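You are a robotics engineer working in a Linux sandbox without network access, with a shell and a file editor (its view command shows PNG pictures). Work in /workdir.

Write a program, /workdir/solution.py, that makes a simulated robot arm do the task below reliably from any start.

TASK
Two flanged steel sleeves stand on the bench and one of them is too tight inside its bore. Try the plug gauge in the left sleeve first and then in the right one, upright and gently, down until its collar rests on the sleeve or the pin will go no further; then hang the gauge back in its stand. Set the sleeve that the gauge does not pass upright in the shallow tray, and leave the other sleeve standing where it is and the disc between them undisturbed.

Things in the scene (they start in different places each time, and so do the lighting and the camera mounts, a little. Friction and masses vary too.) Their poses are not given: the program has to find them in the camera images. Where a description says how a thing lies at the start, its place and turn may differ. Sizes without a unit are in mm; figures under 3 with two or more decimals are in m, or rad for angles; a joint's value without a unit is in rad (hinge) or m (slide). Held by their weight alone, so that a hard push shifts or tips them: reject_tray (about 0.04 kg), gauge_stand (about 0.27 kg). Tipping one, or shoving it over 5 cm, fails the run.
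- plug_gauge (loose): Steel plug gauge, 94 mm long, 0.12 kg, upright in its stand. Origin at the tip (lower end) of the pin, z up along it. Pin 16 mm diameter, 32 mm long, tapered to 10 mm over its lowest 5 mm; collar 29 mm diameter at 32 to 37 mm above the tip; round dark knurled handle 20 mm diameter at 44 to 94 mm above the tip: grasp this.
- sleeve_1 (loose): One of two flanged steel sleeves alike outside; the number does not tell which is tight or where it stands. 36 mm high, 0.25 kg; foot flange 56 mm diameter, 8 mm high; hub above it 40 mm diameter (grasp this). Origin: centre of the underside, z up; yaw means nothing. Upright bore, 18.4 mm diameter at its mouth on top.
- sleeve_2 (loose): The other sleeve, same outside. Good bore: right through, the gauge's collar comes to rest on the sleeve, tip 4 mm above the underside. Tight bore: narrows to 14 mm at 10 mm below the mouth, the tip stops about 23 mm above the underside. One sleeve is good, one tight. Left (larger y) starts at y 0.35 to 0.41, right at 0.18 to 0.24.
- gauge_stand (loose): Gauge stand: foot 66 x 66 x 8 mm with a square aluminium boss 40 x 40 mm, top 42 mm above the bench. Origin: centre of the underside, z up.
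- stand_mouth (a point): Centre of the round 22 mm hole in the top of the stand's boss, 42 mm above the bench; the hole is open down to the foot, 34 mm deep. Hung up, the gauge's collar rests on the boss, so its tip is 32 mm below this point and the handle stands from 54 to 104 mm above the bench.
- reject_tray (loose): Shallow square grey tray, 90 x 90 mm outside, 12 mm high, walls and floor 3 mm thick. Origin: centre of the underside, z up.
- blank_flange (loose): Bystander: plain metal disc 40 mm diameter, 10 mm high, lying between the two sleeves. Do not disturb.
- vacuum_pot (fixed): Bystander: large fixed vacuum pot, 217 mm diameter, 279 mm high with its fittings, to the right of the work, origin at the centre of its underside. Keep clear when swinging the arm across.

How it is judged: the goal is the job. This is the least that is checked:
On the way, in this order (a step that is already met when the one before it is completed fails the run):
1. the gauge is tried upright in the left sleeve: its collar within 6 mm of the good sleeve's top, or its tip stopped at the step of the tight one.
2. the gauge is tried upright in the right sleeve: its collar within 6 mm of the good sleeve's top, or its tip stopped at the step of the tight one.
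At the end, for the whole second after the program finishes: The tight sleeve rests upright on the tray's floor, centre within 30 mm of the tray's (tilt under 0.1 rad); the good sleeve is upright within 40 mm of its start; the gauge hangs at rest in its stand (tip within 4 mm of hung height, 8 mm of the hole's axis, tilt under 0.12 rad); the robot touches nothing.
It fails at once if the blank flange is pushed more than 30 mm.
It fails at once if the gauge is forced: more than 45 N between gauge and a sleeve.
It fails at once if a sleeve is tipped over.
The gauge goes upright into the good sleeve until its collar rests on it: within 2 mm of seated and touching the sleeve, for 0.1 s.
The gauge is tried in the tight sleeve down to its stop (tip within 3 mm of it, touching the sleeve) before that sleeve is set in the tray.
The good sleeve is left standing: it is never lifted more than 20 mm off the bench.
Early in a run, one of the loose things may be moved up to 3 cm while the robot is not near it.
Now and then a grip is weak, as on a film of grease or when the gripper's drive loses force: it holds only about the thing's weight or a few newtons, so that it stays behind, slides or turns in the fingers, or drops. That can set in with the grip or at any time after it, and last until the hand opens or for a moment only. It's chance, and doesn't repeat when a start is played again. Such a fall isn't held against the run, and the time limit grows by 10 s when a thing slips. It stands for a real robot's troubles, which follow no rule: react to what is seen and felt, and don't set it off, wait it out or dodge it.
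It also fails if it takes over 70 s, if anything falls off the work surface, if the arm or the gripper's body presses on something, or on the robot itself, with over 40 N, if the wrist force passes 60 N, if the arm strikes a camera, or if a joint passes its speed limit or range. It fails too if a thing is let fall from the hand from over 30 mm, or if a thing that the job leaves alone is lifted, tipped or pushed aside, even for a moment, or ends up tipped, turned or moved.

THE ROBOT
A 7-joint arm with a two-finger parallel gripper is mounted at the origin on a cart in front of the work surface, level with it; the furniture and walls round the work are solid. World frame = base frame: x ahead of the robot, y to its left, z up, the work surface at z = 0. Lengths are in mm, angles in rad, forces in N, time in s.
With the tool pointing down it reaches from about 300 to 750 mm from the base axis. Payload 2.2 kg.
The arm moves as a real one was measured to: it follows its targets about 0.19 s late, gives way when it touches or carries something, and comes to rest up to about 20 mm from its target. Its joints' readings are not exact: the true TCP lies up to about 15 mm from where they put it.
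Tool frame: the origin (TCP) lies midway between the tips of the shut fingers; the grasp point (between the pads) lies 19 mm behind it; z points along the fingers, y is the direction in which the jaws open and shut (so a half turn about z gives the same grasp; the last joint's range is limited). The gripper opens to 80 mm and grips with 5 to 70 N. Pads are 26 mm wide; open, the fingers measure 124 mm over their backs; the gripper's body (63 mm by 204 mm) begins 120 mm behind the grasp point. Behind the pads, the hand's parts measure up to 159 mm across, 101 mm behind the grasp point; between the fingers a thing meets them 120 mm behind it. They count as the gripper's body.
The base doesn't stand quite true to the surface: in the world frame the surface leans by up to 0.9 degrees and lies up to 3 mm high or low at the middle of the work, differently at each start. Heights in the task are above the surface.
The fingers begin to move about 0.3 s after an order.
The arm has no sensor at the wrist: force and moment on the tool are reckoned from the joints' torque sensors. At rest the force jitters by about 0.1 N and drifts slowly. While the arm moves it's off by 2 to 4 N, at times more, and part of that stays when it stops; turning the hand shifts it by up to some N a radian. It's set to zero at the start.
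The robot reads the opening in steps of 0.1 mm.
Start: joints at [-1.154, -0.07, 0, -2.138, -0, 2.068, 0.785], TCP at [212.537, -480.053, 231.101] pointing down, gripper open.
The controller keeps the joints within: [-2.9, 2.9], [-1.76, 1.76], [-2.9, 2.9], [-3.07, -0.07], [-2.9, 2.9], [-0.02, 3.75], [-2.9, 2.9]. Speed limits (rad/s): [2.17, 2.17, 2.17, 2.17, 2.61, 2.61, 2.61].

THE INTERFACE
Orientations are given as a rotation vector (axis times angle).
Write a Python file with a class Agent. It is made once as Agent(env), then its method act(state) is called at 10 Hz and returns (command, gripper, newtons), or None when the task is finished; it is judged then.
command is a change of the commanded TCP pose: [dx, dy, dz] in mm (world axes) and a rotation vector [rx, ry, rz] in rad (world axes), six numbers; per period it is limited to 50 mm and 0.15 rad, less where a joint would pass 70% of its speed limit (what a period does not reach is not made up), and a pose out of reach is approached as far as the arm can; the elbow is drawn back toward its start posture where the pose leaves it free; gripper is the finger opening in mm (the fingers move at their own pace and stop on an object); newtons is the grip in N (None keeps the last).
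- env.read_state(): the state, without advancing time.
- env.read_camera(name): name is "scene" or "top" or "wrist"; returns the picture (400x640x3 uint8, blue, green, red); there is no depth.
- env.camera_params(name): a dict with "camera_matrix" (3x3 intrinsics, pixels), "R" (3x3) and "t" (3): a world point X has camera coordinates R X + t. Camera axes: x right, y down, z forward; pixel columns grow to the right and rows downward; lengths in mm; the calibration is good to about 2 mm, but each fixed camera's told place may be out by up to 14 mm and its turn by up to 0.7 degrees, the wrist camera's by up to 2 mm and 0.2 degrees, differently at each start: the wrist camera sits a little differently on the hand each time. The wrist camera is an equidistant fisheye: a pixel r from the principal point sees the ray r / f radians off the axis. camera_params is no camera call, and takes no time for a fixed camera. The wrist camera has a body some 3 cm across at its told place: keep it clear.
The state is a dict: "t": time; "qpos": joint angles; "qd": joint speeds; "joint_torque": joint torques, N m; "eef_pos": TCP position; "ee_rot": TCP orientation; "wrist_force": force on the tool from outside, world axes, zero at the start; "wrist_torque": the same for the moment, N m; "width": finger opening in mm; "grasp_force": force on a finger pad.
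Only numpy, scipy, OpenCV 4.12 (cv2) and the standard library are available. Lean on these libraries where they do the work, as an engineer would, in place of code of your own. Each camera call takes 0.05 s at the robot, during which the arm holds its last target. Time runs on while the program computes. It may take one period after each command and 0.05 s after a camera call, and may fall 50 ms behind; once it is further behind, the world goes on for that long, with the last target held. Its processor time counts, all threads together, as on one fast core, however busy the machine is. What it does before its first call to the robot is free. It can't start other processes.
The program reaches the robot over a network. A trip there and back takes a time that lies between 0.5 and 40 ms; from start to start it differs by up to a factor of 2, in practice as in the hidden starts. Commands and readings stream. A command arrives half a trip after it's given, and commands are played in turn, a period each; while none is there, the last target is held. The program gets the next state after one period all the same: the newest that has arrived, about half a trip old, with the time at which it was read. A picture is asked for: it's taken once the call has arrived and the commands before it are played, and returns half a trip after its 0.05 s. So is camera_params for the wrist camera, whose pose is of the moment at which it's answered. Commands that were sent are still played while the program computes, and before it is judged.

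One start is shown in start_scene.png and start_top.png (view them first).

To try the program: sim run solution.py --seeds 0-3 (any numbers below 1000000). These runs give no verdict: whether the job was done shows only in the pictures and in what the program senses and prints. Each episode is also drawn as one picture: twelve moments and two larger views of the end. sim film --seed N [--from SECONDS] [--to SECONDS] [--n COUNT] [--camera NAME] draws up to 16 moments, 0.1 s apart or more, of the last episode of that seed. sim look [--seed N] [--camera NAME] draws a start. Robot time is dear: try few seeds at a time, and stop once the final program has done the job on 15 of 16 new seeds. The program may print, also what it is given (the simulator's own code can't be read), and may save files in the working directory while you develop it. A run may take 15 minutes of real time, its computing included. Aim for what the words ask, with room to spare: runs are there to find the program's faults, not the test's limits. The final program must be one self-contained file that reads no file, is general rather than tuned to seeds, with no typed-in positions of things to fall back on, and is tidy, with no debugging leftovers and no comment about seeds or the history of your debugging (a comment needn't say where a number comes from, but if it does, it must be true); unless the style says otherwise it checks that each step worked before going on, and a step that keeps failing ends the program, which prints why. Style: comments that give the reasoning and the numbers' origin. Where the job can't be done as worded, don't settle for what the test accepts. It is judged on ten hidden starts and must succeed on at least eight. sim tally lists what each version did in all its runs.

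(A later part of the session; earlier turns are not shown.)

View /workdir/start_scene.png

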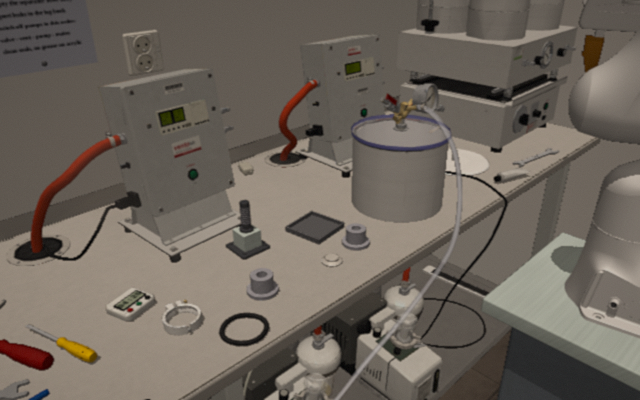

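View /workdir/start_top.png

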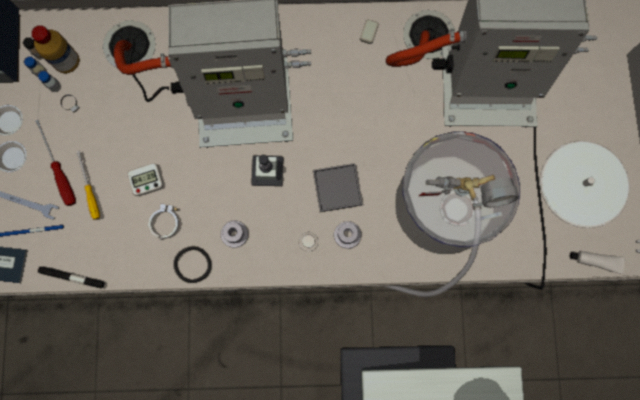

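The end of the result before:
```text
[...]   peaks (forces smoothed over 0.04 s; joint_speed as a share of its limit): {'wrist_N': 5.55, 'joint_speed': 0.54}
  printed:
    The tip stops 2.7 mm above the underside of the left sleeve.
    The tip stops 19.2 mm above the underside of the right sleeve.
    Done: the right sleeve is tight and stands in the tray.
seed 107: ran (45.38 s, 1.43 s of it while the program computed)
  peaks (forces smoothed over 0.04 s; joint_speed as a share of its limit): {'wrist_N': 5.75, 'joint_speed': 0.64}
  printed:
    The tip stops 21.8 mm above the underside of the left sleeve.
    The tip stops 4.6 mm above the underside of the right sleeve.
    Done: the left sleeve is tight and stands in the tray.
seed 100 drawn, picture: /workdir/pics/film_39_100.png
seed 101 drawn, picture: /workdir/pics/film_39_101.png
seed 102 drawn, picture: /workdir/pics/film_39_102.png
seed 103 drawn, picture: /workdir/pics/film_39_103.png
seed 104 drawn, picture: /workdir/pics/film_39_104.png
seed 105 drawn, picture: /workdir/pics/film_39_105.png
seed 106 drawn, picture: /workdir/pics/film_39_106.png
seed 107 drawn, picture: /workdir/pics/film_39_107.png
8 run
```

```bash
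cd /workdir && sim run solution.py --seeds 108-115 2>&1 | tail -150
```

```bash
cd /workdir && cat solution.py
```

```text
seed 108: ran (45.34 s, 1.29 s of it while the program computed)
  peaks (forces smoothed over 0.04 s; joint_speed as a share of its limit): {'wrist_N': 5.87, 'joint_speed': 0.56}
  printed:
    The tip stops 21.3 mm above the underside of the left sleeve.
    The tip stops 1.9 mm above the underside of the right sleeve.
    Done: the left sleeve is tight and stands in the tray.
seed 109: ran (38.13 s, 1.72 s of it while the program computed)
  peaks (forces smoothed over 0.04 s; joint_speed as a share of its limit): {'wrist_N': 2.3, 'joint_speed': 0.56}
  printed:
    9.8 s: the load has moved 28 mm in the fingers
    11.4 s: the load has moved 18 mm in the fingers
    12.7 s, try_sleeve: the grip on the gauge is weak
    18.0 s: the load has moved 31 mm in the fingers
    19.4 s: the load has moved 18 mm in the fingers
    20.8 s, try_sleeve: the grip on the gauge is weak
    26.0 s: the load has moved 31 mm in the fingers
    27.4 s: the load has moved 18 mm in the fingers
    28.7 s, try_sleeve: the grip on the gauge is weak
    34.0 s: the load has moved 31 mm in the fingers
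    35.5 s: the load has moved 18 mm in the fingers
    36.8 s, try_sleeve: the grip on the gauge is weak
    Giving up: try_sleeve keeps failing
seed 110: ran (44.23 s, 1.1 s of it while the program computed)
  peaks (forces smoothed over 0.04 s; joint_speed as a share of its limit): {'wrist_N': 6.71, 'joint_speed': 0.59}
  printed:
    The tip stops 1.0 mm above the underside of the left sleeve.
    The tip stops 19.0 mm above the underside of the right sleeve.
    Done: the right sleeve is tight and stands in the tray.
seed 111: ran (54.88 s, 1.39 s of it while the program computed)
  peaks (forces smoothed over 0.04 s; joint_speed as a share of its limit): {'wrist_N': 5.14, 'joint_speed': 0.57}
  printed:
    The tip stops 22.4 mm above the underside of the left sleeve.
    The tip stops 5.9 mm above the underside of the right sleeve.
    38.0 s: the load has moved 17 mm in the fingers
    38.4 s, reject: the load has left the fingers
    Done: the left sleeve is tight and stands in the tray.
seed 112: ran (48.26 s, 2.27 s of it while the program computed)
  peaks (forces smoothed over 0.04 s; joint_speed as a share of its limit): {'wrist_N': 6.07, 'joint_speed': 0.67}
  printed:
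    The tip stops 18.6 mm above the underside of the left sleeve.
    The tip stops 2.0 mm above the underside of the right sleeve.
    Done: the left sleeve is tight and stands in the tray.
seed 113: ran (45.97 s, 1.13 s of it while the program computed)
  peaks (forces smoothed over 0.04 s; joint_speed as a share of its limit): {'wrist_N': 6.38, 'joint_speed': 0.55}
  printed:
    The tip stops 22.0 mm above the underside of the left sleeve.
    The tip stops 3.5 mm above the underside of the right sleeve.
    Done: the left sleeve is tight and stands in the tray.
seed 114: ran (45.66 s, 1.33 s of it while the program computed)
  peaks (forces smoothed over 0.04 s; joint_speed as a share of its limit): {'wrist_N': 4.87, 'joint_speed': 0.55}
  printed:
    The tip stops 1.5 mm above the underside of the left sleeve.
    The tip stops 20.3 mm above the underside of the right sleeve.
    Done: the right sleeve is tight and stands in the tray.
seed 115: ran (42.19 s, 0.66 s of it while the program computed)
  peaks (forces smoothed over 0.04 s; joint_speed as a share of its limit): {'wrist_N': 6.22, 'joint_speed': 0.49}
  printed:
    The tip stops 4.7 mm above the underside of the left sleeve.
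    The tip stops 23.3 mm above the underside of the right sleeve.
    Done: the right sleeve is tight and stands in the tray.
seed 108 drawn, picture: /workdir/pics/film_47_108.png
seed 109 drawn, picture: /workdir/pics/film_47_109.png
seed 110 drawn, picture: /workdir/pics/film_47_110.png
seed 111 drawn, picture: /workdir/pics/film_47_111.png
seed 112 drawn, picture: /workdir/pics/film_47_112.png
seed 113 drawn, picture: /workdir/pics/film_47_113.png
seed 114 drawn, picture: /workdir/pics/film_47_114.png
seed 115 drawn, picture: /workdir/pics/film_47_115.png
8 run
```

```text
"""Gauge two sleeves with a plug gauge, hang the gauge up, and put the tight sleeve in the tray.

The top camera gives the rough layout. Every thing is then measured again with the wrist
camera just before it is handled, by fitting the edges of its known shape. The gauge in the
hand is measured with the same camera, so the errors of the camera mount and of the joint
readings cancel between pin and bore. Lengths are in mm, angles in rad, forces in N.
"""
from collections import namedtuple
from contextlib import suppress
from copy import copy

import cv2
import numpy as np
from scipy.spatial.transform import Rotation as Rot

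cv2.setNumThreads(1)
UP = np.array([0.0, 0.0, 1.0])

# ---------------------------------------------------------------- shapes (from the task text)

# A shape is a stack of upright pieces: round or square, half width, bottom, top and kind. Of a
# "hole" only the upper rim is drawn; "dark" and "pale" tell which side of an edge is the brighter.
Piece = namedtuple("Piece", "round half bottom top kind", defaults=["plain"])
SLEEVE = (Piece(True, 28, 0, 8), Piece(True, 20, 8, 36), Piece(True, 9.2, 0, 36, "hole"))
STAND = (Piece(False, 33, 0, 8), Piece(False, 20, 8, 42))
EMPTY_STAND = STAND + (Piece(True, 11, 8, 42, "hole"),)
TRAY = (Piece(False, 45, 0, 12), Piece(False, 42, 3, 12, "hole"))
POT = (Piece(True, 108.5, 174, 175),)  # only its lid, at the height that the fixed cameras show
# The handle is drawn as its pale knurled band and dark cap, and the collar thinner than it is,
# because those are the edges that the pictures show.
GAUGE = (Piece(True, 8, 5, 33, "dark"), Piece(True, 14.5, 33, 35, "dark"),
         Piece(True, 10, 49, 88, "pale"), Piece(True, 10, 88, 94, "dark"))
GAUGE_HEAD = GAUGE[1:]


class Pose(namedtuple("Pose", "p R")):
    """A rigid pose: position and scipy rotation."""

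    def __mul__(self, other):
        return Pose(self.p + self.R.apply(other.p), self.R * other.R)

    def inv(self):
        return Pose(-self.R.inv().apply(self.p), self.R.inv())

    def moved(self, shift):
        return Pose(self.p + shift, self.R)

    @property
    def axis(self):
        return self.R.apply(UP)


def standing(p, yaw=0.0):
    return Pose(np.array(p, float), Rot.from_rotvec(yaw * UP))


def variations(pose, pivot, x=0, y=0, z=0, about_x=0, about_y=0):
    """The pose with every combination of the given turns about a pivot and shifts, as one Pose of arrays."""
    grid = np.stack(np.meshgrid(x, y, z, about_x, about_y, 0), -1).reshape(-1, 6).astype(float)
    turns = Rot.from_rotvec(grid[:, 3:])
    return Pose(pivot + turns.apply(pose.p + grid[:, :3] - pivot), turns * pose.R)


def spread(limit, step):
    return np.arange(-int(limit / step + 1e-6), int(limit / step + 1e-6) + 1) * step


def rim(piece, z, spacing):
    """Points and tangents round a piece at height z."""
    if piece.round:
        a = np.linspace(0, 2 * np.pi, max(12, int(2 * np.pi * piece.half / spacing)), endpoint=False)
        xy, tangent = piece.half * np.c_[np.cos(a), np.sin(a)], np.c_[-np.sin(a), np.cos(a)]
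    else:
        s = np.linspace(-0.9, 0.9, int(2 * piece.half / spacing))[:, None]
        normals = np.array([[1, 0], [0, 1], [-1, 0], [0, -1]], float)
        along = np.roll(normals, -1, axis=0)
        xy = piece.half * np.vstack([n + s * t for n, t in zip(normals, along)])
        tangent = np.repeat(along, len(s), axis=0)
    return np.c_[xy, np.full(len(xy), z)], np.c_[tangent, np.zeros(len(xy))]


def hidden(shape, points, eye):
    """Which points the shape hides from the eye; all in the shape's frame."""
    ray = eye - points
    ray /= np.linalg.norm(ray, axis=1, keepdims=True)
    steps = np.r_[1.0, 2.0, np.arange(3.5, 110, 2.5)]
    x, y, z = (points[:, None] + steps[:, None] * ray[:, None]).transpose(2, 0, 1)
    radius, box = np.hypot(x, y), np.maximum(abs(x), abs(y))
    inside = np.zeros(x.shape, bool)
    for piece in shape:
        if piece.kind != "hole":
            inside |= ((radius if piece.round else box) < piece.half - 0.02) & (z > piece.bottom) & (z < piece.top)
    return inside.any(axis=1)


def edges(shape, pose, eye, spacing=2.5):
    """Points and tangents, in the shape's frame, of the edges that the eye can see.

    The tangents run anticlockwise round what is dark.
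    """
    eye = pose.R.inv().apply(eye - pose.p)
    parts = []
    for piece in shape:
        if piece.kind != "pale":
            parts.append(rim(piece, piece.top, spacing))
        if piece.kind == "hole":
            continue
        points, tangents = rim(piece, piece.bottom, spacing)
        parts.append((points, -tangents if piece.kind == "pale" else tangents))
        distance = np.hypot(eye[0], eye[1])
        if piece.round and distance > 2 * piece.half:
            # The two outlines of a cylinder, with fewer points where it is foreshortened.
            length = (piece.top - piece.bottom) * distance / np.linalg.norm(eye)
            z = np.linspace(piece.bottom, piece.top, int(length / spacing) + 2)[1:-1]
            for side in (-1, 1):
                a = np.arctan2(eye[1], eye[0]) + side * np.arccos(piece.half / distance)
                xy = np.tile(piece.half * np.array([np.cos(a), np.sin(a)]), (len(z), 1))
                parts.append((np.c_[xy, z], np.tile(side * UP, (len(z), 1))))
    points, tangents = (np.vstack(x) for x in zip(*parts))
    seen = ~hidden(shape, points, eye)
    return points[seen], tangents[seen]


# ---------------------------------------------------------------- vision

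def sample(image, uv):
    uv = uv.astype(np.float32)
    return cv2.remap(image, uv[..., 0], uv[..., 1], cv2.INTER_LINEAR)


class View:
    """One picture with its camera, and the means to find known shapes in it."""

    def __init__(self, image, params, wrist):
        self.image, self.wrist = image, wrist
        self.K, self.R, self.t = (np.array(params[k], float) for k in ("camera_matrix", "R", "t"))
        self.eye = -self.R.T @ self.t
        # Steel and bench can be equally bright and differ only in hue, so hue is stretched.
        colour = cv2.transform(cv2.GaussianBlur(image.astype(np.float32), (0, 0), 0.6),
                               np.array([[0.33, 0.34, 0.33], [1.2, 0, -1.2], [-0.6, 1.2, -0.6]]))
        gx, gy = (cv2.Sobel(colour, cv2.CV_32F, dx, 1 - dx, scale=1 / 8) for dx in (1, 0))
        xx, yy, xy = (cv2.transform(a * b, np.ones((1, 3))) for a, b in ((gx, gx), (gy, gy), (gx, gy)))
        # Measured against the local brightness, an edge is as strong in the hand's shadow as outside it.
        # This much change per pixel counts as half an edge; the top camera is the noisier.
        self.faint = ((0.012 if wrist else 0.02) * (cv2.blur(colour[..., 0], (5, 5)) + 20)) ** 2
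        self.free = np.ones(image.shape[:2], np.float32)
        if wrist:  # the orange fingers hide what is behind them
            fingers = cv2.inRange(cv2.cvtColor(image, cv2.COLOR_BGR2HSV), (8, 120, 25), (32, 255, 255))
            self.free -= cv2.dilate(fingers, np.ones((5, 5), np.uint8)) / np.float32(255)
        self.tensor = cv2.merge([xx * self.free, yy * self.free, xy * self.free])
        # Edge direction as a doubled angle, so that light-to-dark equals dark-to-light, with
        # a strength that saturates, so that a hard shadow counts no more than a faint rim.
        norm = self.free / (xx + yy + self.faint)
        self.direction = cv2.merge([(xx - yy) * norm, 2 * xy * norm])
        # The direction in which it gets brighter, at a scale too coarse for the knurl's stripes.
        coarse = cv2.GaussianBlur(colour[..., 0], (0, 0), 1.2)
        gx, gy = (cv2.Sobel(coarse, cv2.CV_32F, dx, 1 - dx, scale=1 / 8) for dx in (1, 0))
        norm = self.free / np.sqrt(gx * gx + gy * gy + (0.03 * (coarse + 20)) ** 2)
        self.brighter = cv2.merge([gx * norm, gy * norm])

    def project(self, points):
        c = points @ self.R.T + self.t
        if self.wrist:
            r = np.hypot(c[..., 0], c[..., 1]) + 1e-9
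            scale = np.arctan2(r, c[..., 2]) / r
        else:
            scale = 1 / c[..., 2]
        return c[..., :2] * scale[..., None] * np.diag(self.K)[:2] + self.K[:2, 2]

    def normals(self, points, tangents):
        """Pixels of edge points, and the edges' unit normals in the picture."""
        uv = self.project(points)
        d = self.project(points + 0.1 * tangents) - uv
        return uv, d[..., ::-1] * (-1, 1) / (np.linalg.norm(d, axis=-1, keepdims=True) + 1e-9)

    def agreement(self, uv, n):
        """+1 where the picture has an edge with normal n, -1 for one across it, 0 for none."""
        d = sample(self.direction, uv)
        return d[..., 0] * (n[..., 0] ** 2 - n[..., 1] ** 2) + d[..., 1] * 2 * n[..., 0] * n[..., 1]

    def polarity(self, uv, n):
        """+1 where the picture gets brighter along n, -1 where it gets darker."""
        return (sample(self.brighter, uv) * n).sum(axis=-1)

    def score(self, shape, uv, n):
        """Mean agreement of each row's points that are in sight; at least half of them should be."""
        agreement = self.agreement(uv, n)
        if shape[0].kind == "dark":
            polarity = self.polarity(uv, n)
            agreement = 0.5 * (polarity + agreement * (polarity > 0))
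        return agreement.sum(axis=1) / np.maximum(sample(self.free, uv).sum(axis=1), 0.5 * uv.shape[1])

    def scan(self, shape, pose, reach, step):
        """Edge agreement of the shape for a grid of sideways shifts: (scores, shifts)."""
        points, tangents = edges(shape, pose, self.eye, spacing=5.0)
        points = pose.p + pose.R.apply(points)
        _, n = self.normals(points, pose.R.apply(tangents))
        x, y = (spread(r, step) for r in np.broadcast_to(reach, 2))
        shifts = np.stack(np.meshgrid(x, y, [0.0], indexing="ij"), -1).reshape(-1, 3)
        # Over the size of one thing the projection is nearly linear in the point, so it is
        # worked out exactly only for the middle of the shape, with its local derivative.
        middle = points.mean(axis=0)
        centre = self.project(middle + shifts)
        slope = np.stack([self.project(middle + shifts + d) - self.project(middle + shifts - d)
                          for d in 10 * np.eye(3)], 1) / 20
        uv = centre.astype(np.float32)[:, None] + (points - middle).astype(np.float32) @ slope.astype(np.float32)
        return self.agreement(uv, n.astype(np.float32)).mean(axis=1), shifts

    def search(self, shape, poses, reach, step, keep):
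        """The best few distinct placements among shifts of the given poses."""
        found = []
        for pose in poses:
            scores, shifts = self.scan(shape, pose, reach, step)
            for _ in range(keep):
                i = scores.argmax()
                found.append((scores[i], pose.moved(shifts[i])))
                scores[np.linalg.norm(shifts - shifts[i], axis=1) < 2.5 * step] = -1
        return [pose for _, pose in sorted(found, key=lambda f: -f[0])[:keep]]

    def fit(self, shape, pose, sigma, cover=None):
        """Refine a pose on the picture's edges; returns (pose, score).

        sigma says how far the pose may be out in x, y, z and in turns about the world axes.
        cover is a (shape, pose) that stands in front. The score is the mean edge agreement.
        """
        sigma, start, x = np.array(sigma, float), pose, np.zeros(6)
        for reach in (4.0, 3.0, 2.0, 1.5, 1.5):
            if reach in (4.0, 2.0):
                local, local_tangents = edges(shape, pose, self.eye)
                if cover:
                    to_cover = cover[1].inv()
                    relative = to_cover * pose
                    clear = ~hidden(cover[0], relative.p + relative.R.apply(local),
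                                    to_cover.p + to_cover.R.apply(self.eye))
                    local, local_tangents = local[clear], local_tangents[clear]
                if len(local) < 10:
                    return start, 0.0
            arms = pose.R.apply(local)
            uv, n = self.normals(pose.p + arms, pose.R.apply(local_tangents))
            offset, weight = self.nearest_edges(uv, n, reach, shape[0].kind == "dark")
            motion = [np.tile(e, (len(arms), 1)) for e in np.eye(3)] + [np.cross(e, arms) for e in np.eye(3)]
            J = np.stack([((self.project(pose.p + arms + 1e-3 * m) - uv) * n).sum(1) * 1e3 for m in motion], 1) * sigma
            dx = np.zeros(6)
            for _ in range(4):  # reweighted least squares (Cauchy), with the start as a prior
                w = weight / (1 + ((offset - J @ dx) / (0.3 * reach)) ** 2)
                dx = np.linalg.solve(J.T @ (w[:, None] * J) + np.eye(6), J.T @ (w * offset) - x)
            x += dx
            pose = Pose(start.p + (x * sigma)[:3], Rot.from_rotvec((x * sigma)[3:]) * start.R)
        uv, n = self.normals(pose.p + pose.R.apply(local), pose.R.apply(local_tangents))
        return pose, float(self.score(shape, uv[None], n[None])[0])

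    def nearest_edges(self, uv, n, reach, dark):
        """Distance in pixels along each normal to the likeliest edge, and how sure that is."""
        step = 0.5
        s = np.arange(-reach - step, reach + 1.5 * step, step)
        lines = (uv[:, None] + s[:, None] * n[:, None]).astype(np.float32)
        t = cv2.remap(self.tensor, lines[..., 0], lines[..., 1], cv2.INTER_CUBIC)
        nx, ny = n[:, :1], n[:, 1:]
        along = np.maximum(t[..., 0] * nx ** 2 + t[..., 1] * ny ** 2 + 2 * t[..., 2] * nx * ny, 0)
        total = abs(t[..., 0] + t[..., 1]) + sample(self.faint, uv[:, None]) + 1e-6
        strength = (along / total)[:, 1:-1].clip(0, 1) ** 2
        before, here, after = along[:, :-2], along[:, 1:-1], along[:, 2:]
        strength *= (here > before) & (here >= after)
        if dark:
            strength *= self.polarity(lines[:, 1:-1], n[:, None]).clip(0, 1)
        best = np.arange(len(uv)), (strength * np.exp(-(s[1:-1] / reach) ** 2)).argmax(axis=1)
        shift = 0.5 * (after - before)[best] / np.maximum((2 * here - before - after)[best], 1e-12)
        return s[1:-1][best[1]] + step * shift.clip(-1, 1), strength[best]

    def find(self, shape, poses, reach, step, sigma, cover=None, keep=3):
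        """Search round the given poses and refine; returns a few (pose, score), the best first."""
        return sorted((self.fit(shape, pose, sigma, cover) for pose in self.search(shape, poses, reach, step, keep)),
                      key=lambda f: -f[1])

    def pick(self, shape, poses, sigma):
        """Refine the likeliest of many similar poses (one Pose of arrays); returns (pose, score)."""
        scores = np.zeros(len(poses.p))
        turns = poses.R.as_matrix().transpose(0, 2, 1)
        # Which edges show depends on the turn, so poses that are turned alike are scored together.
        _, group = np.unique(np.round(turns[:, 2, :2] / 0.12), axis=0, return_inverse=True)
        for members in (np.flatnonzero(group == g) for g in range(group.max() + 1)):
            middle = members[len(members) // 2]
< truncated lines 283-653 >
...exture) = view.seen_from(self.arm.hand), self.held
        sliding, slides = (0.03, 0.3, 3, 0, 0, 0), np.arange(-18, 45, 1.5)
        seen, score = view.fit(shape, pose, sliding)
        # A load that has moved a few pixels no longer matches its last picture.
        doubtful = score < CLEAR and view.texture(shape, pose) @ texture < 0.7
        if doubtful:
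            # Between flat pads it can only slide and turn in their plane. The simplest account
            # of the picture is kept unless a freer one is clearly better.
            turned = variations(pose, GRASP_POINT, x=spread(15, 1.5), z=slides[::2], about_y=spread(0.28, 0.04))
            for guesses, sigma, margin in ((variations(pose, GRASP_POINT, z=slides), sliding, 0.05),
                                           (turned, (2, 0.5, 2, 0, 0.03, 0), 0.12)):
                if score < CLEAR + 0.1:
                    other, other_score = view.pick(shape, guesses, sigma)
                    if other_score > score + margin:
                        seen, score = other, other_score
        unseen = doubtful and score < FOUND
        shift = np.linalg.norm(seen.p - pose.p)
        moved = not unseen and (shift > 2.5 or (seen.R * pose.R.inv()).magnitude() > 0.04)
        if moved:
            pose = seen
            print(f"{self.arm.state['t']:.1f} s: the load has moved {shift:.0f} mm in the fingers")
        self.held = self.held._replace(pose=pose, texture=view.texture(shape, pose))
        return moved or unseen

    # ---- moving

    def swing_in(self):
        """From the start to the work, 60 mm above the 279 mm of the vacuum pot."""
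        start, end = self.arm.hand, self.viewpoint(self.things["stand"].p, OVERHEAD)
        turn = self.yaw - yaw_of(start)
        self.arm.opening = 64.0
        yield from self.arm.move(
            pointing_down(np.r_[0.9 * start.p[:2], 300], yaw_of(start) + 0.1 * turn),
            pointing_down((360, -200, 345), yaw_of(start) + 0.4 * turn),
            pointing_down((400, 130, 345), yaw_of(start) + 0.8 * turn),
            pointing_down((0.5 * (end.p[0] + 420), max(end.p[1], 220), 260), self.yaw), end, speed=420)

    def choose_yaw(self, p, avoid=()):
        """Choose the hand's turn for work at p.

        Its body should keep 45 mm from pot and instrument on the way there and at the viewpoint,
        and its open fingers should keep off the named things. The camera faces left or towards
        the robot, which is well inside the last joint's range.
        """
        here = self.arm.goal.p[:2] if self.arm.goal.p[1] > 0 else p[:2]  # the first swing passes high over both

        def cost(yaw):
            ahead, across = np.array([np.cos(yaw), np.sin(yaw)]), np.array([-np.sin(yaw), np.cos(yaw)])
            stations = [(p[:2], yaw), (p[:2] - 30 * ahead, yaw)]
            stations += [(here + u * (p[:2] - here), self.yaw + u * (yaw - self.yaw)) for u in (0.5, 0.75)]
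            body = np.array([xy + HAND_OUTLINE @ [[np.cos(a), np.sin(a)], [-np.sin(a), np.cos(a)]]
                             for xy, a in stations])
            gaps = np.minimum(np.linalg.norm(body - self.things["pot"].p[:2], axis=2) - POT[0].half,
                              (INSTRUMENT_CORNER - body).max(axis=2)).min(axis=1)
            total = (np.maximum(45 - gaps, 0) ** 2).sum()
            for name in avoid:
                fingers = p[:2] + np.outer([-45, 45], across)
                gap = np.linalg.norm(fingers - self.things[name].p[:2], axis=1).min() - RADIUS[name]
                total += 10 * max(28 - gap, 0) ** 2
            return total + 200 * abs(yaw - self.yaw)

        self.yaw = min(np.radians(np.arange(70, 211, 5)), key=cost)

    def hand_on(self, thing, hold):
        """The hand pose for grasping a standing thing, with the fingers along its axis."""
        lean = Rot.align_vectors([thing.axis], [UP])[0]
        if lean.magnitude() < 0.06:  # within the error of the hand's own readings
            lean = Rot.identity()
        return Pose(thing.p + hold * thing.axis, lean * pointing_down(thing.p, self.yaw).R)

    def hand_for(self, p):
        """The hand pose that holds the load upright with its origin at p."""
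        hand, load = pointing_down(p, self.yaw), self.held.pose
        R = Rot.align_vectors([UP], [hand.R.apply(load.axis)])[0] * hand.R
        return Pose(p - R.apply(load.p), R)

    def rise_to(self, z):
        if z > self.arm.goal.p[2] + 1:
            yield from self.arm.move(self.arm.goal.moved((z - self.arm.goal.p[2]) * UP), speed=150)

    def travel(self, pose):
        """Go to a pose, upward first."""
        if pose.p[2] > self.arm.goal.p[2] + 10:
            yield from self.rise_to(pose.p[2])
        yield from self.arm.move(pose)

    def align(self, *poses, tolerance, reach=0.0):
        """Move and settle precisely. The dither is left on for what follows."""
        self.arm.dither = 1
        yield from self.arm.move(*poses, speed=130)
        yield from self.arm.settle(tolerance, reach)

    def grasp(self, shape, thickness, pose, lean):
        """Shut the fingers on the thing at the given pose, from which it may lean by so much."""
        self.arm.dither = 0
        load = self.arm.hand.inv() * pose
        yield from self.arm.set_fingers(0.0)
        # The pads centre the thing and square it to their faces. How far it reaches past the
        # fingertips is known from its height; the picture tells the rest.
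        load = Pose(load.p * (1, 0, 1), Rot.align_vectors([load.axis * (1, 0, 1)], [load.axis])[0] * load.R)
        guesses = variations(load, load.p, x=spread(7, 1), y=spread(3, 1.5), about_y=spread(lean, 0.025))
        view = self.picture().seen_from(self.arm.hand)
        seen, score = view.pick(shape, guesses, (2, 2, 0.1, 0, lean / 4, 0))
        width, force = self.arm.width, self.arm.state["grasp_force"]
        if not -7 < width - thickness < 2 or force < WEAK or score < FOUND - 0.05:  # the soft pads give 2 to 5 mm
            yield from self.release(70.0)
            raise Setback(f"bad grasp ({width:.0f} mm wide, {force:.0f} N, score {score:.2f})")
        self.held, self.loose = Grip(shape, thickness, seen, view.texture(shape, seen)), False

    def release(self, opening):
        self.held = None
        yield from self.arm.set_fingers(opening)

    # ---- the gauge

    def gauge_in_holder(self, view):
        """Fit the gauge as it would rest in its holder. In the tight bore it leans by up to 0.4 rad."""
        found = []
        for height in self.rests[self.holder]:
            lean = 0.42 if self.holder != "stand" and height > (SEATED + STOPPED) / 2 else 0
            pose = standing(self.things[self.holder].p + height * UP)
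            guesses = variations(pose, pose.p + 10 * UP, x=spread(6, 2), y=spread(6, 2),
                                 about_x=spread(lean, 0.04), about_y=spread(lean, 0.04))
            found.append(view.pick(GAUGE_HEAD, guesses, (2, 2, 0.2 + lean, 0.02, 0.02, 0)))
        return max(found, key=lambda f: f[1])

    def take_gauge(self):
        """Find the gauge in its holder and grasp the handle, with the fingers along it."""
        arm, in_stand = self.arm, self.holder == "stand"
        arm.opening = 64.0 if in_stand else 80.0
        yield from self.travel(self.viewpoint(self.things[self.holder].p, OVERHEAD + (0 if in_stand else 13)))
        yield from arm.settle(12)
        view = self.picture()
        if in_stand:
            self.measure(view, "stand", STAND_WITH_GAUGE, 40)
        gauge, score = self.gauge_in_holder(view)
        if score < FOUND + 0.05:
            raise Setback(f"the gauge is not in its holder ({self.holder}); it may have fallen over")
        hand = self.hand_on(gauge, GAUGE_HOLD)
        yield from self.align(hand.moved(55 * gauge.axis), hand, tolerance=1.5)
        yield from self.grasp(GAUGE_HEAD, 20, gauge, lean=0.1)

    def draw_gauge(self):
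        """Have the gauge firmly in the hand, upright and clear of its holder."""
        if not self.held:
            yield from self.take_gauge()
        # First along its own axis: straightened inside the bore, a leaning gauge would jam.
        gauge = self.arm.goal * self.held.pose
        top = self.things[self.holder].p[2] + GAUGE_CARRY
        pull = np.clip(top - gauge.p[2], 0, 15) * gauge.axis
        yield from self.arm.move(self.arm.goal.moved(pull), self.hand_for(np.r_[(gauge.p + pull)[:2], top]), speed=150)
        yield from self.arm.hold(2)
        if self.check_grip(self.picture()) or self.loose:
            self.loose = True
            yield from self.seat_gauge()
            raise Setback("the grip on the gauge is weak")

    def seat_gauge(self):
        """Lower the gauge into its holder until it rests; returns the tip's height over the holder's underside.

        If the grip is bad, the gauge is then let go, to be taken afresh.
        """
        arm, base = self.arm, self.things[self.holder].p
        mouth, deepest = (STAND_TOP, HUNG) if self.holder == "stand" else (MOUTH, SEATED)
        over = self.hand_for(base + (mouth + 9) * UP)
        if (arm.hand * self.held.pose).p[2] - base[2] > mouth - 3:  # the pin is out of the bore
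            yield from self.rise_to(over.p[2])
            yield from self.align(over, tolerance=1.0, reach=self.held.pose.p[2])
        at_mouth = over.p[2] - 9
        touched = yield from arm.lower_to_touch(at_mouth - mouth + deepest - 10, guided_below=at_mouth - 5)
        gave_way = self.check_grip(self.picture())
        self.loose |= gave_way or self.held.pose.p[2] > GAUGE_HOLD + 15
        height = (arm.hand * self.held.pose).p[2] - base[2]
        if height > mouth - RIM_MARGIN:
            raise Setback("the pin stopped on the rim")
        if not touched and not gave_way:
            raise Setback("the gauge met nothing")
        if self.loose:
            yield from self.release(80.0)
        return height

    def insert(self, name, shape):
        yield from self.draw_gauge()
        yield from self.look_at(name, shape, GAUGE_CARRY + self.held.pose.p[2])
        self.holder = name
        return (yield from self.seat_gauge())

    def try_sleeve(self, side):
        height = yield from self.insert(side, SLEEVE)
        self.rests[side] = [height]
        print(f"The tip stops {height:.1f} mm above the underside of the {side} sleeve.")
        return height

    def hang_gauge(self):
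        if (yield from self.insert("stand", EMPTY_STAND)) > HUNG + 8:
            raise Setback("the gauge does not go down in its stand")
        if self.held:
            yield from self.release(50.0)
        yield from self.rise_to(self.things["stand"].p[2] + OVERHEAD)
        yield from self.arm.hold(2)
        if self.gauge_in_holder(self.picture())[1] < FOUND:
            raise Setback("the gauge is not seen hanging in its stand")

    # ---- the sleeve

    def way_round(self, start, end, avoid):
        """The corner point of a short way that keeps the hand (45 mm in radius) off the named things."""
        corners = np.stack(np.meshgrid(np.arange(380, 561, 15), np.arange(175, 431, 15)), -1).reshape(-1, 2)
        corners = np.vstack([(start[:2] + end[:2]) / 2, corners])
        u = np.linspace(0, 1, 20)[:, None, None]
        ways = np.vstack([p[:2] + u * (corners - p[:2]) for p in (start, end)])
        cost = np.linalg.norm(corners - start[:2], axis=1) + np.linalg.norm(corners - end[:2], axis=1)
        for name in avoid:
            distance = np.linalg.norm(ways - self.things[name].p[:2], axis=2).min(axis=0)
            cost += 30 * np.maximum(RADIUS[name] + 45 + 12 - distance, 0)
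        return np.r_[corners[cost.argmin()], max(start[2], end[2])]

    def sleeve_as_it_rests(self, view, side):
        """The sleeve's pose with its tilt: after a fall it may lean on the tray's wall or on the disc."""
        upright, score = view.fit(SLEEVE, self.things[side], (1, 1, 0, 0, 0, 0))
        if score < CLEAR + 0.05:
            guesses = variations(upright, upright.p + 25 * UP, x=spread(6, 1.5), y=spread(6, 1.5), z=6,
                                 about_x=spread(0.3, 0.05), about_y=spread(0.3, 0.05))
            tilted, tilted_score = view.pick(SLEEVE, guesses, (2, 2, 0.5, 0.05, 0.05, 0))
            if tilted_score > score + 0.1 and tilted.axis[2] < np.cos(0.1):
                return tilted
        return upright

    def reject(self, side):
        """Set a sleeve in the tray. It is carried low and slowly, so that it lands upright should it slip."""
        arm = self.arm
        avoid = ("stand", "left" if side == "right" else "right")
        self.held, arm.opening = None, 66.0
        # At every attempt, since a falling sleeve can knock the light tray aside.
        yield from self.look_at("tray", TRAY, OVERHEAD, reach=65, avoid=avoid)
        view = yield from self.look_at(side, SLEEVE, OVERHEAD - 10, avoid=avoid)
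        bench = self.things[side].p[2]
        sleeve = self.sleeve_as_it_rests(view, side)
        hand = self.hand_on(sleeve, SLEEVE_HOLD)
        yield from arm.move(hand.moved(105 * sleeve.axis), hand.moved(35 * sleeve.axis), speed=200)
        yield from self.align(hand, tolerance=1.5)
        yield from self.grasp(SLEEVE, 40, sleeve, lean=0.03)
        try:
            lifted = np.r_[(arm.goal * self.held.pose).p[:2], bench + SLEEVE_CARRY]
            yield from arm.move(self.hand_for(lifted), speed=150)
            yield from arm.hold(2)
            if self.check_grip(self.picture()) or self.loose:
                yield from arm.lower_to_touch(hand.p[2] - 5)
                yield from self.release(66.0)
                raise Setback("the grip on the sleeve is weak")
            start_yaw = self.yaw
            self.choose_yaw(self.things["tray"].p, avoid)
            over = self.hand_for(self.things["tray"].p + SLEEVE_CARRY * UP)
            corner = pointing_down(self.way_round(arm.goal.p, over.p, avoid), (start_yaw + self.yaw) / 2)
            yield from arm.move(corner, over, speed=120)
            yield from arm.settle(4)
            # Seen from this low, the tray is free of the error that the hand's tilt gives from above.
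            with suppress(Setback):
                self.measure(self.picture(), "tray", TRAY, 12)
            over = self.hand_for(self.things["tray"].p + SLEEVE_CARRY * UP)
            yield from arm.move(over)
            yield from arm.lower_to_touch(over.p[2] - SLEEVE_CARRY - 10)
            yield from self.release(60.0)
        finally:
            self.things[side] = standing(np.r_[self.last_felt[:2], bench])
        yield from self.rise_to(bench + 95)
        yield from arm.settle(8)
        view = self.picture()
        self.measure(view, side, SLEEVE, 20, unsure_height=3)
        self.measure(view, "tray", TRAY, 12)
        off_centre = (self.things["tray"].inv() * self.things[side]).p[:2]
        if abs(off_centre).max() > 14:  # the floor is 28 mm wider than the flange
            raise Setback("the sleeve is not on the tray's floor")
```

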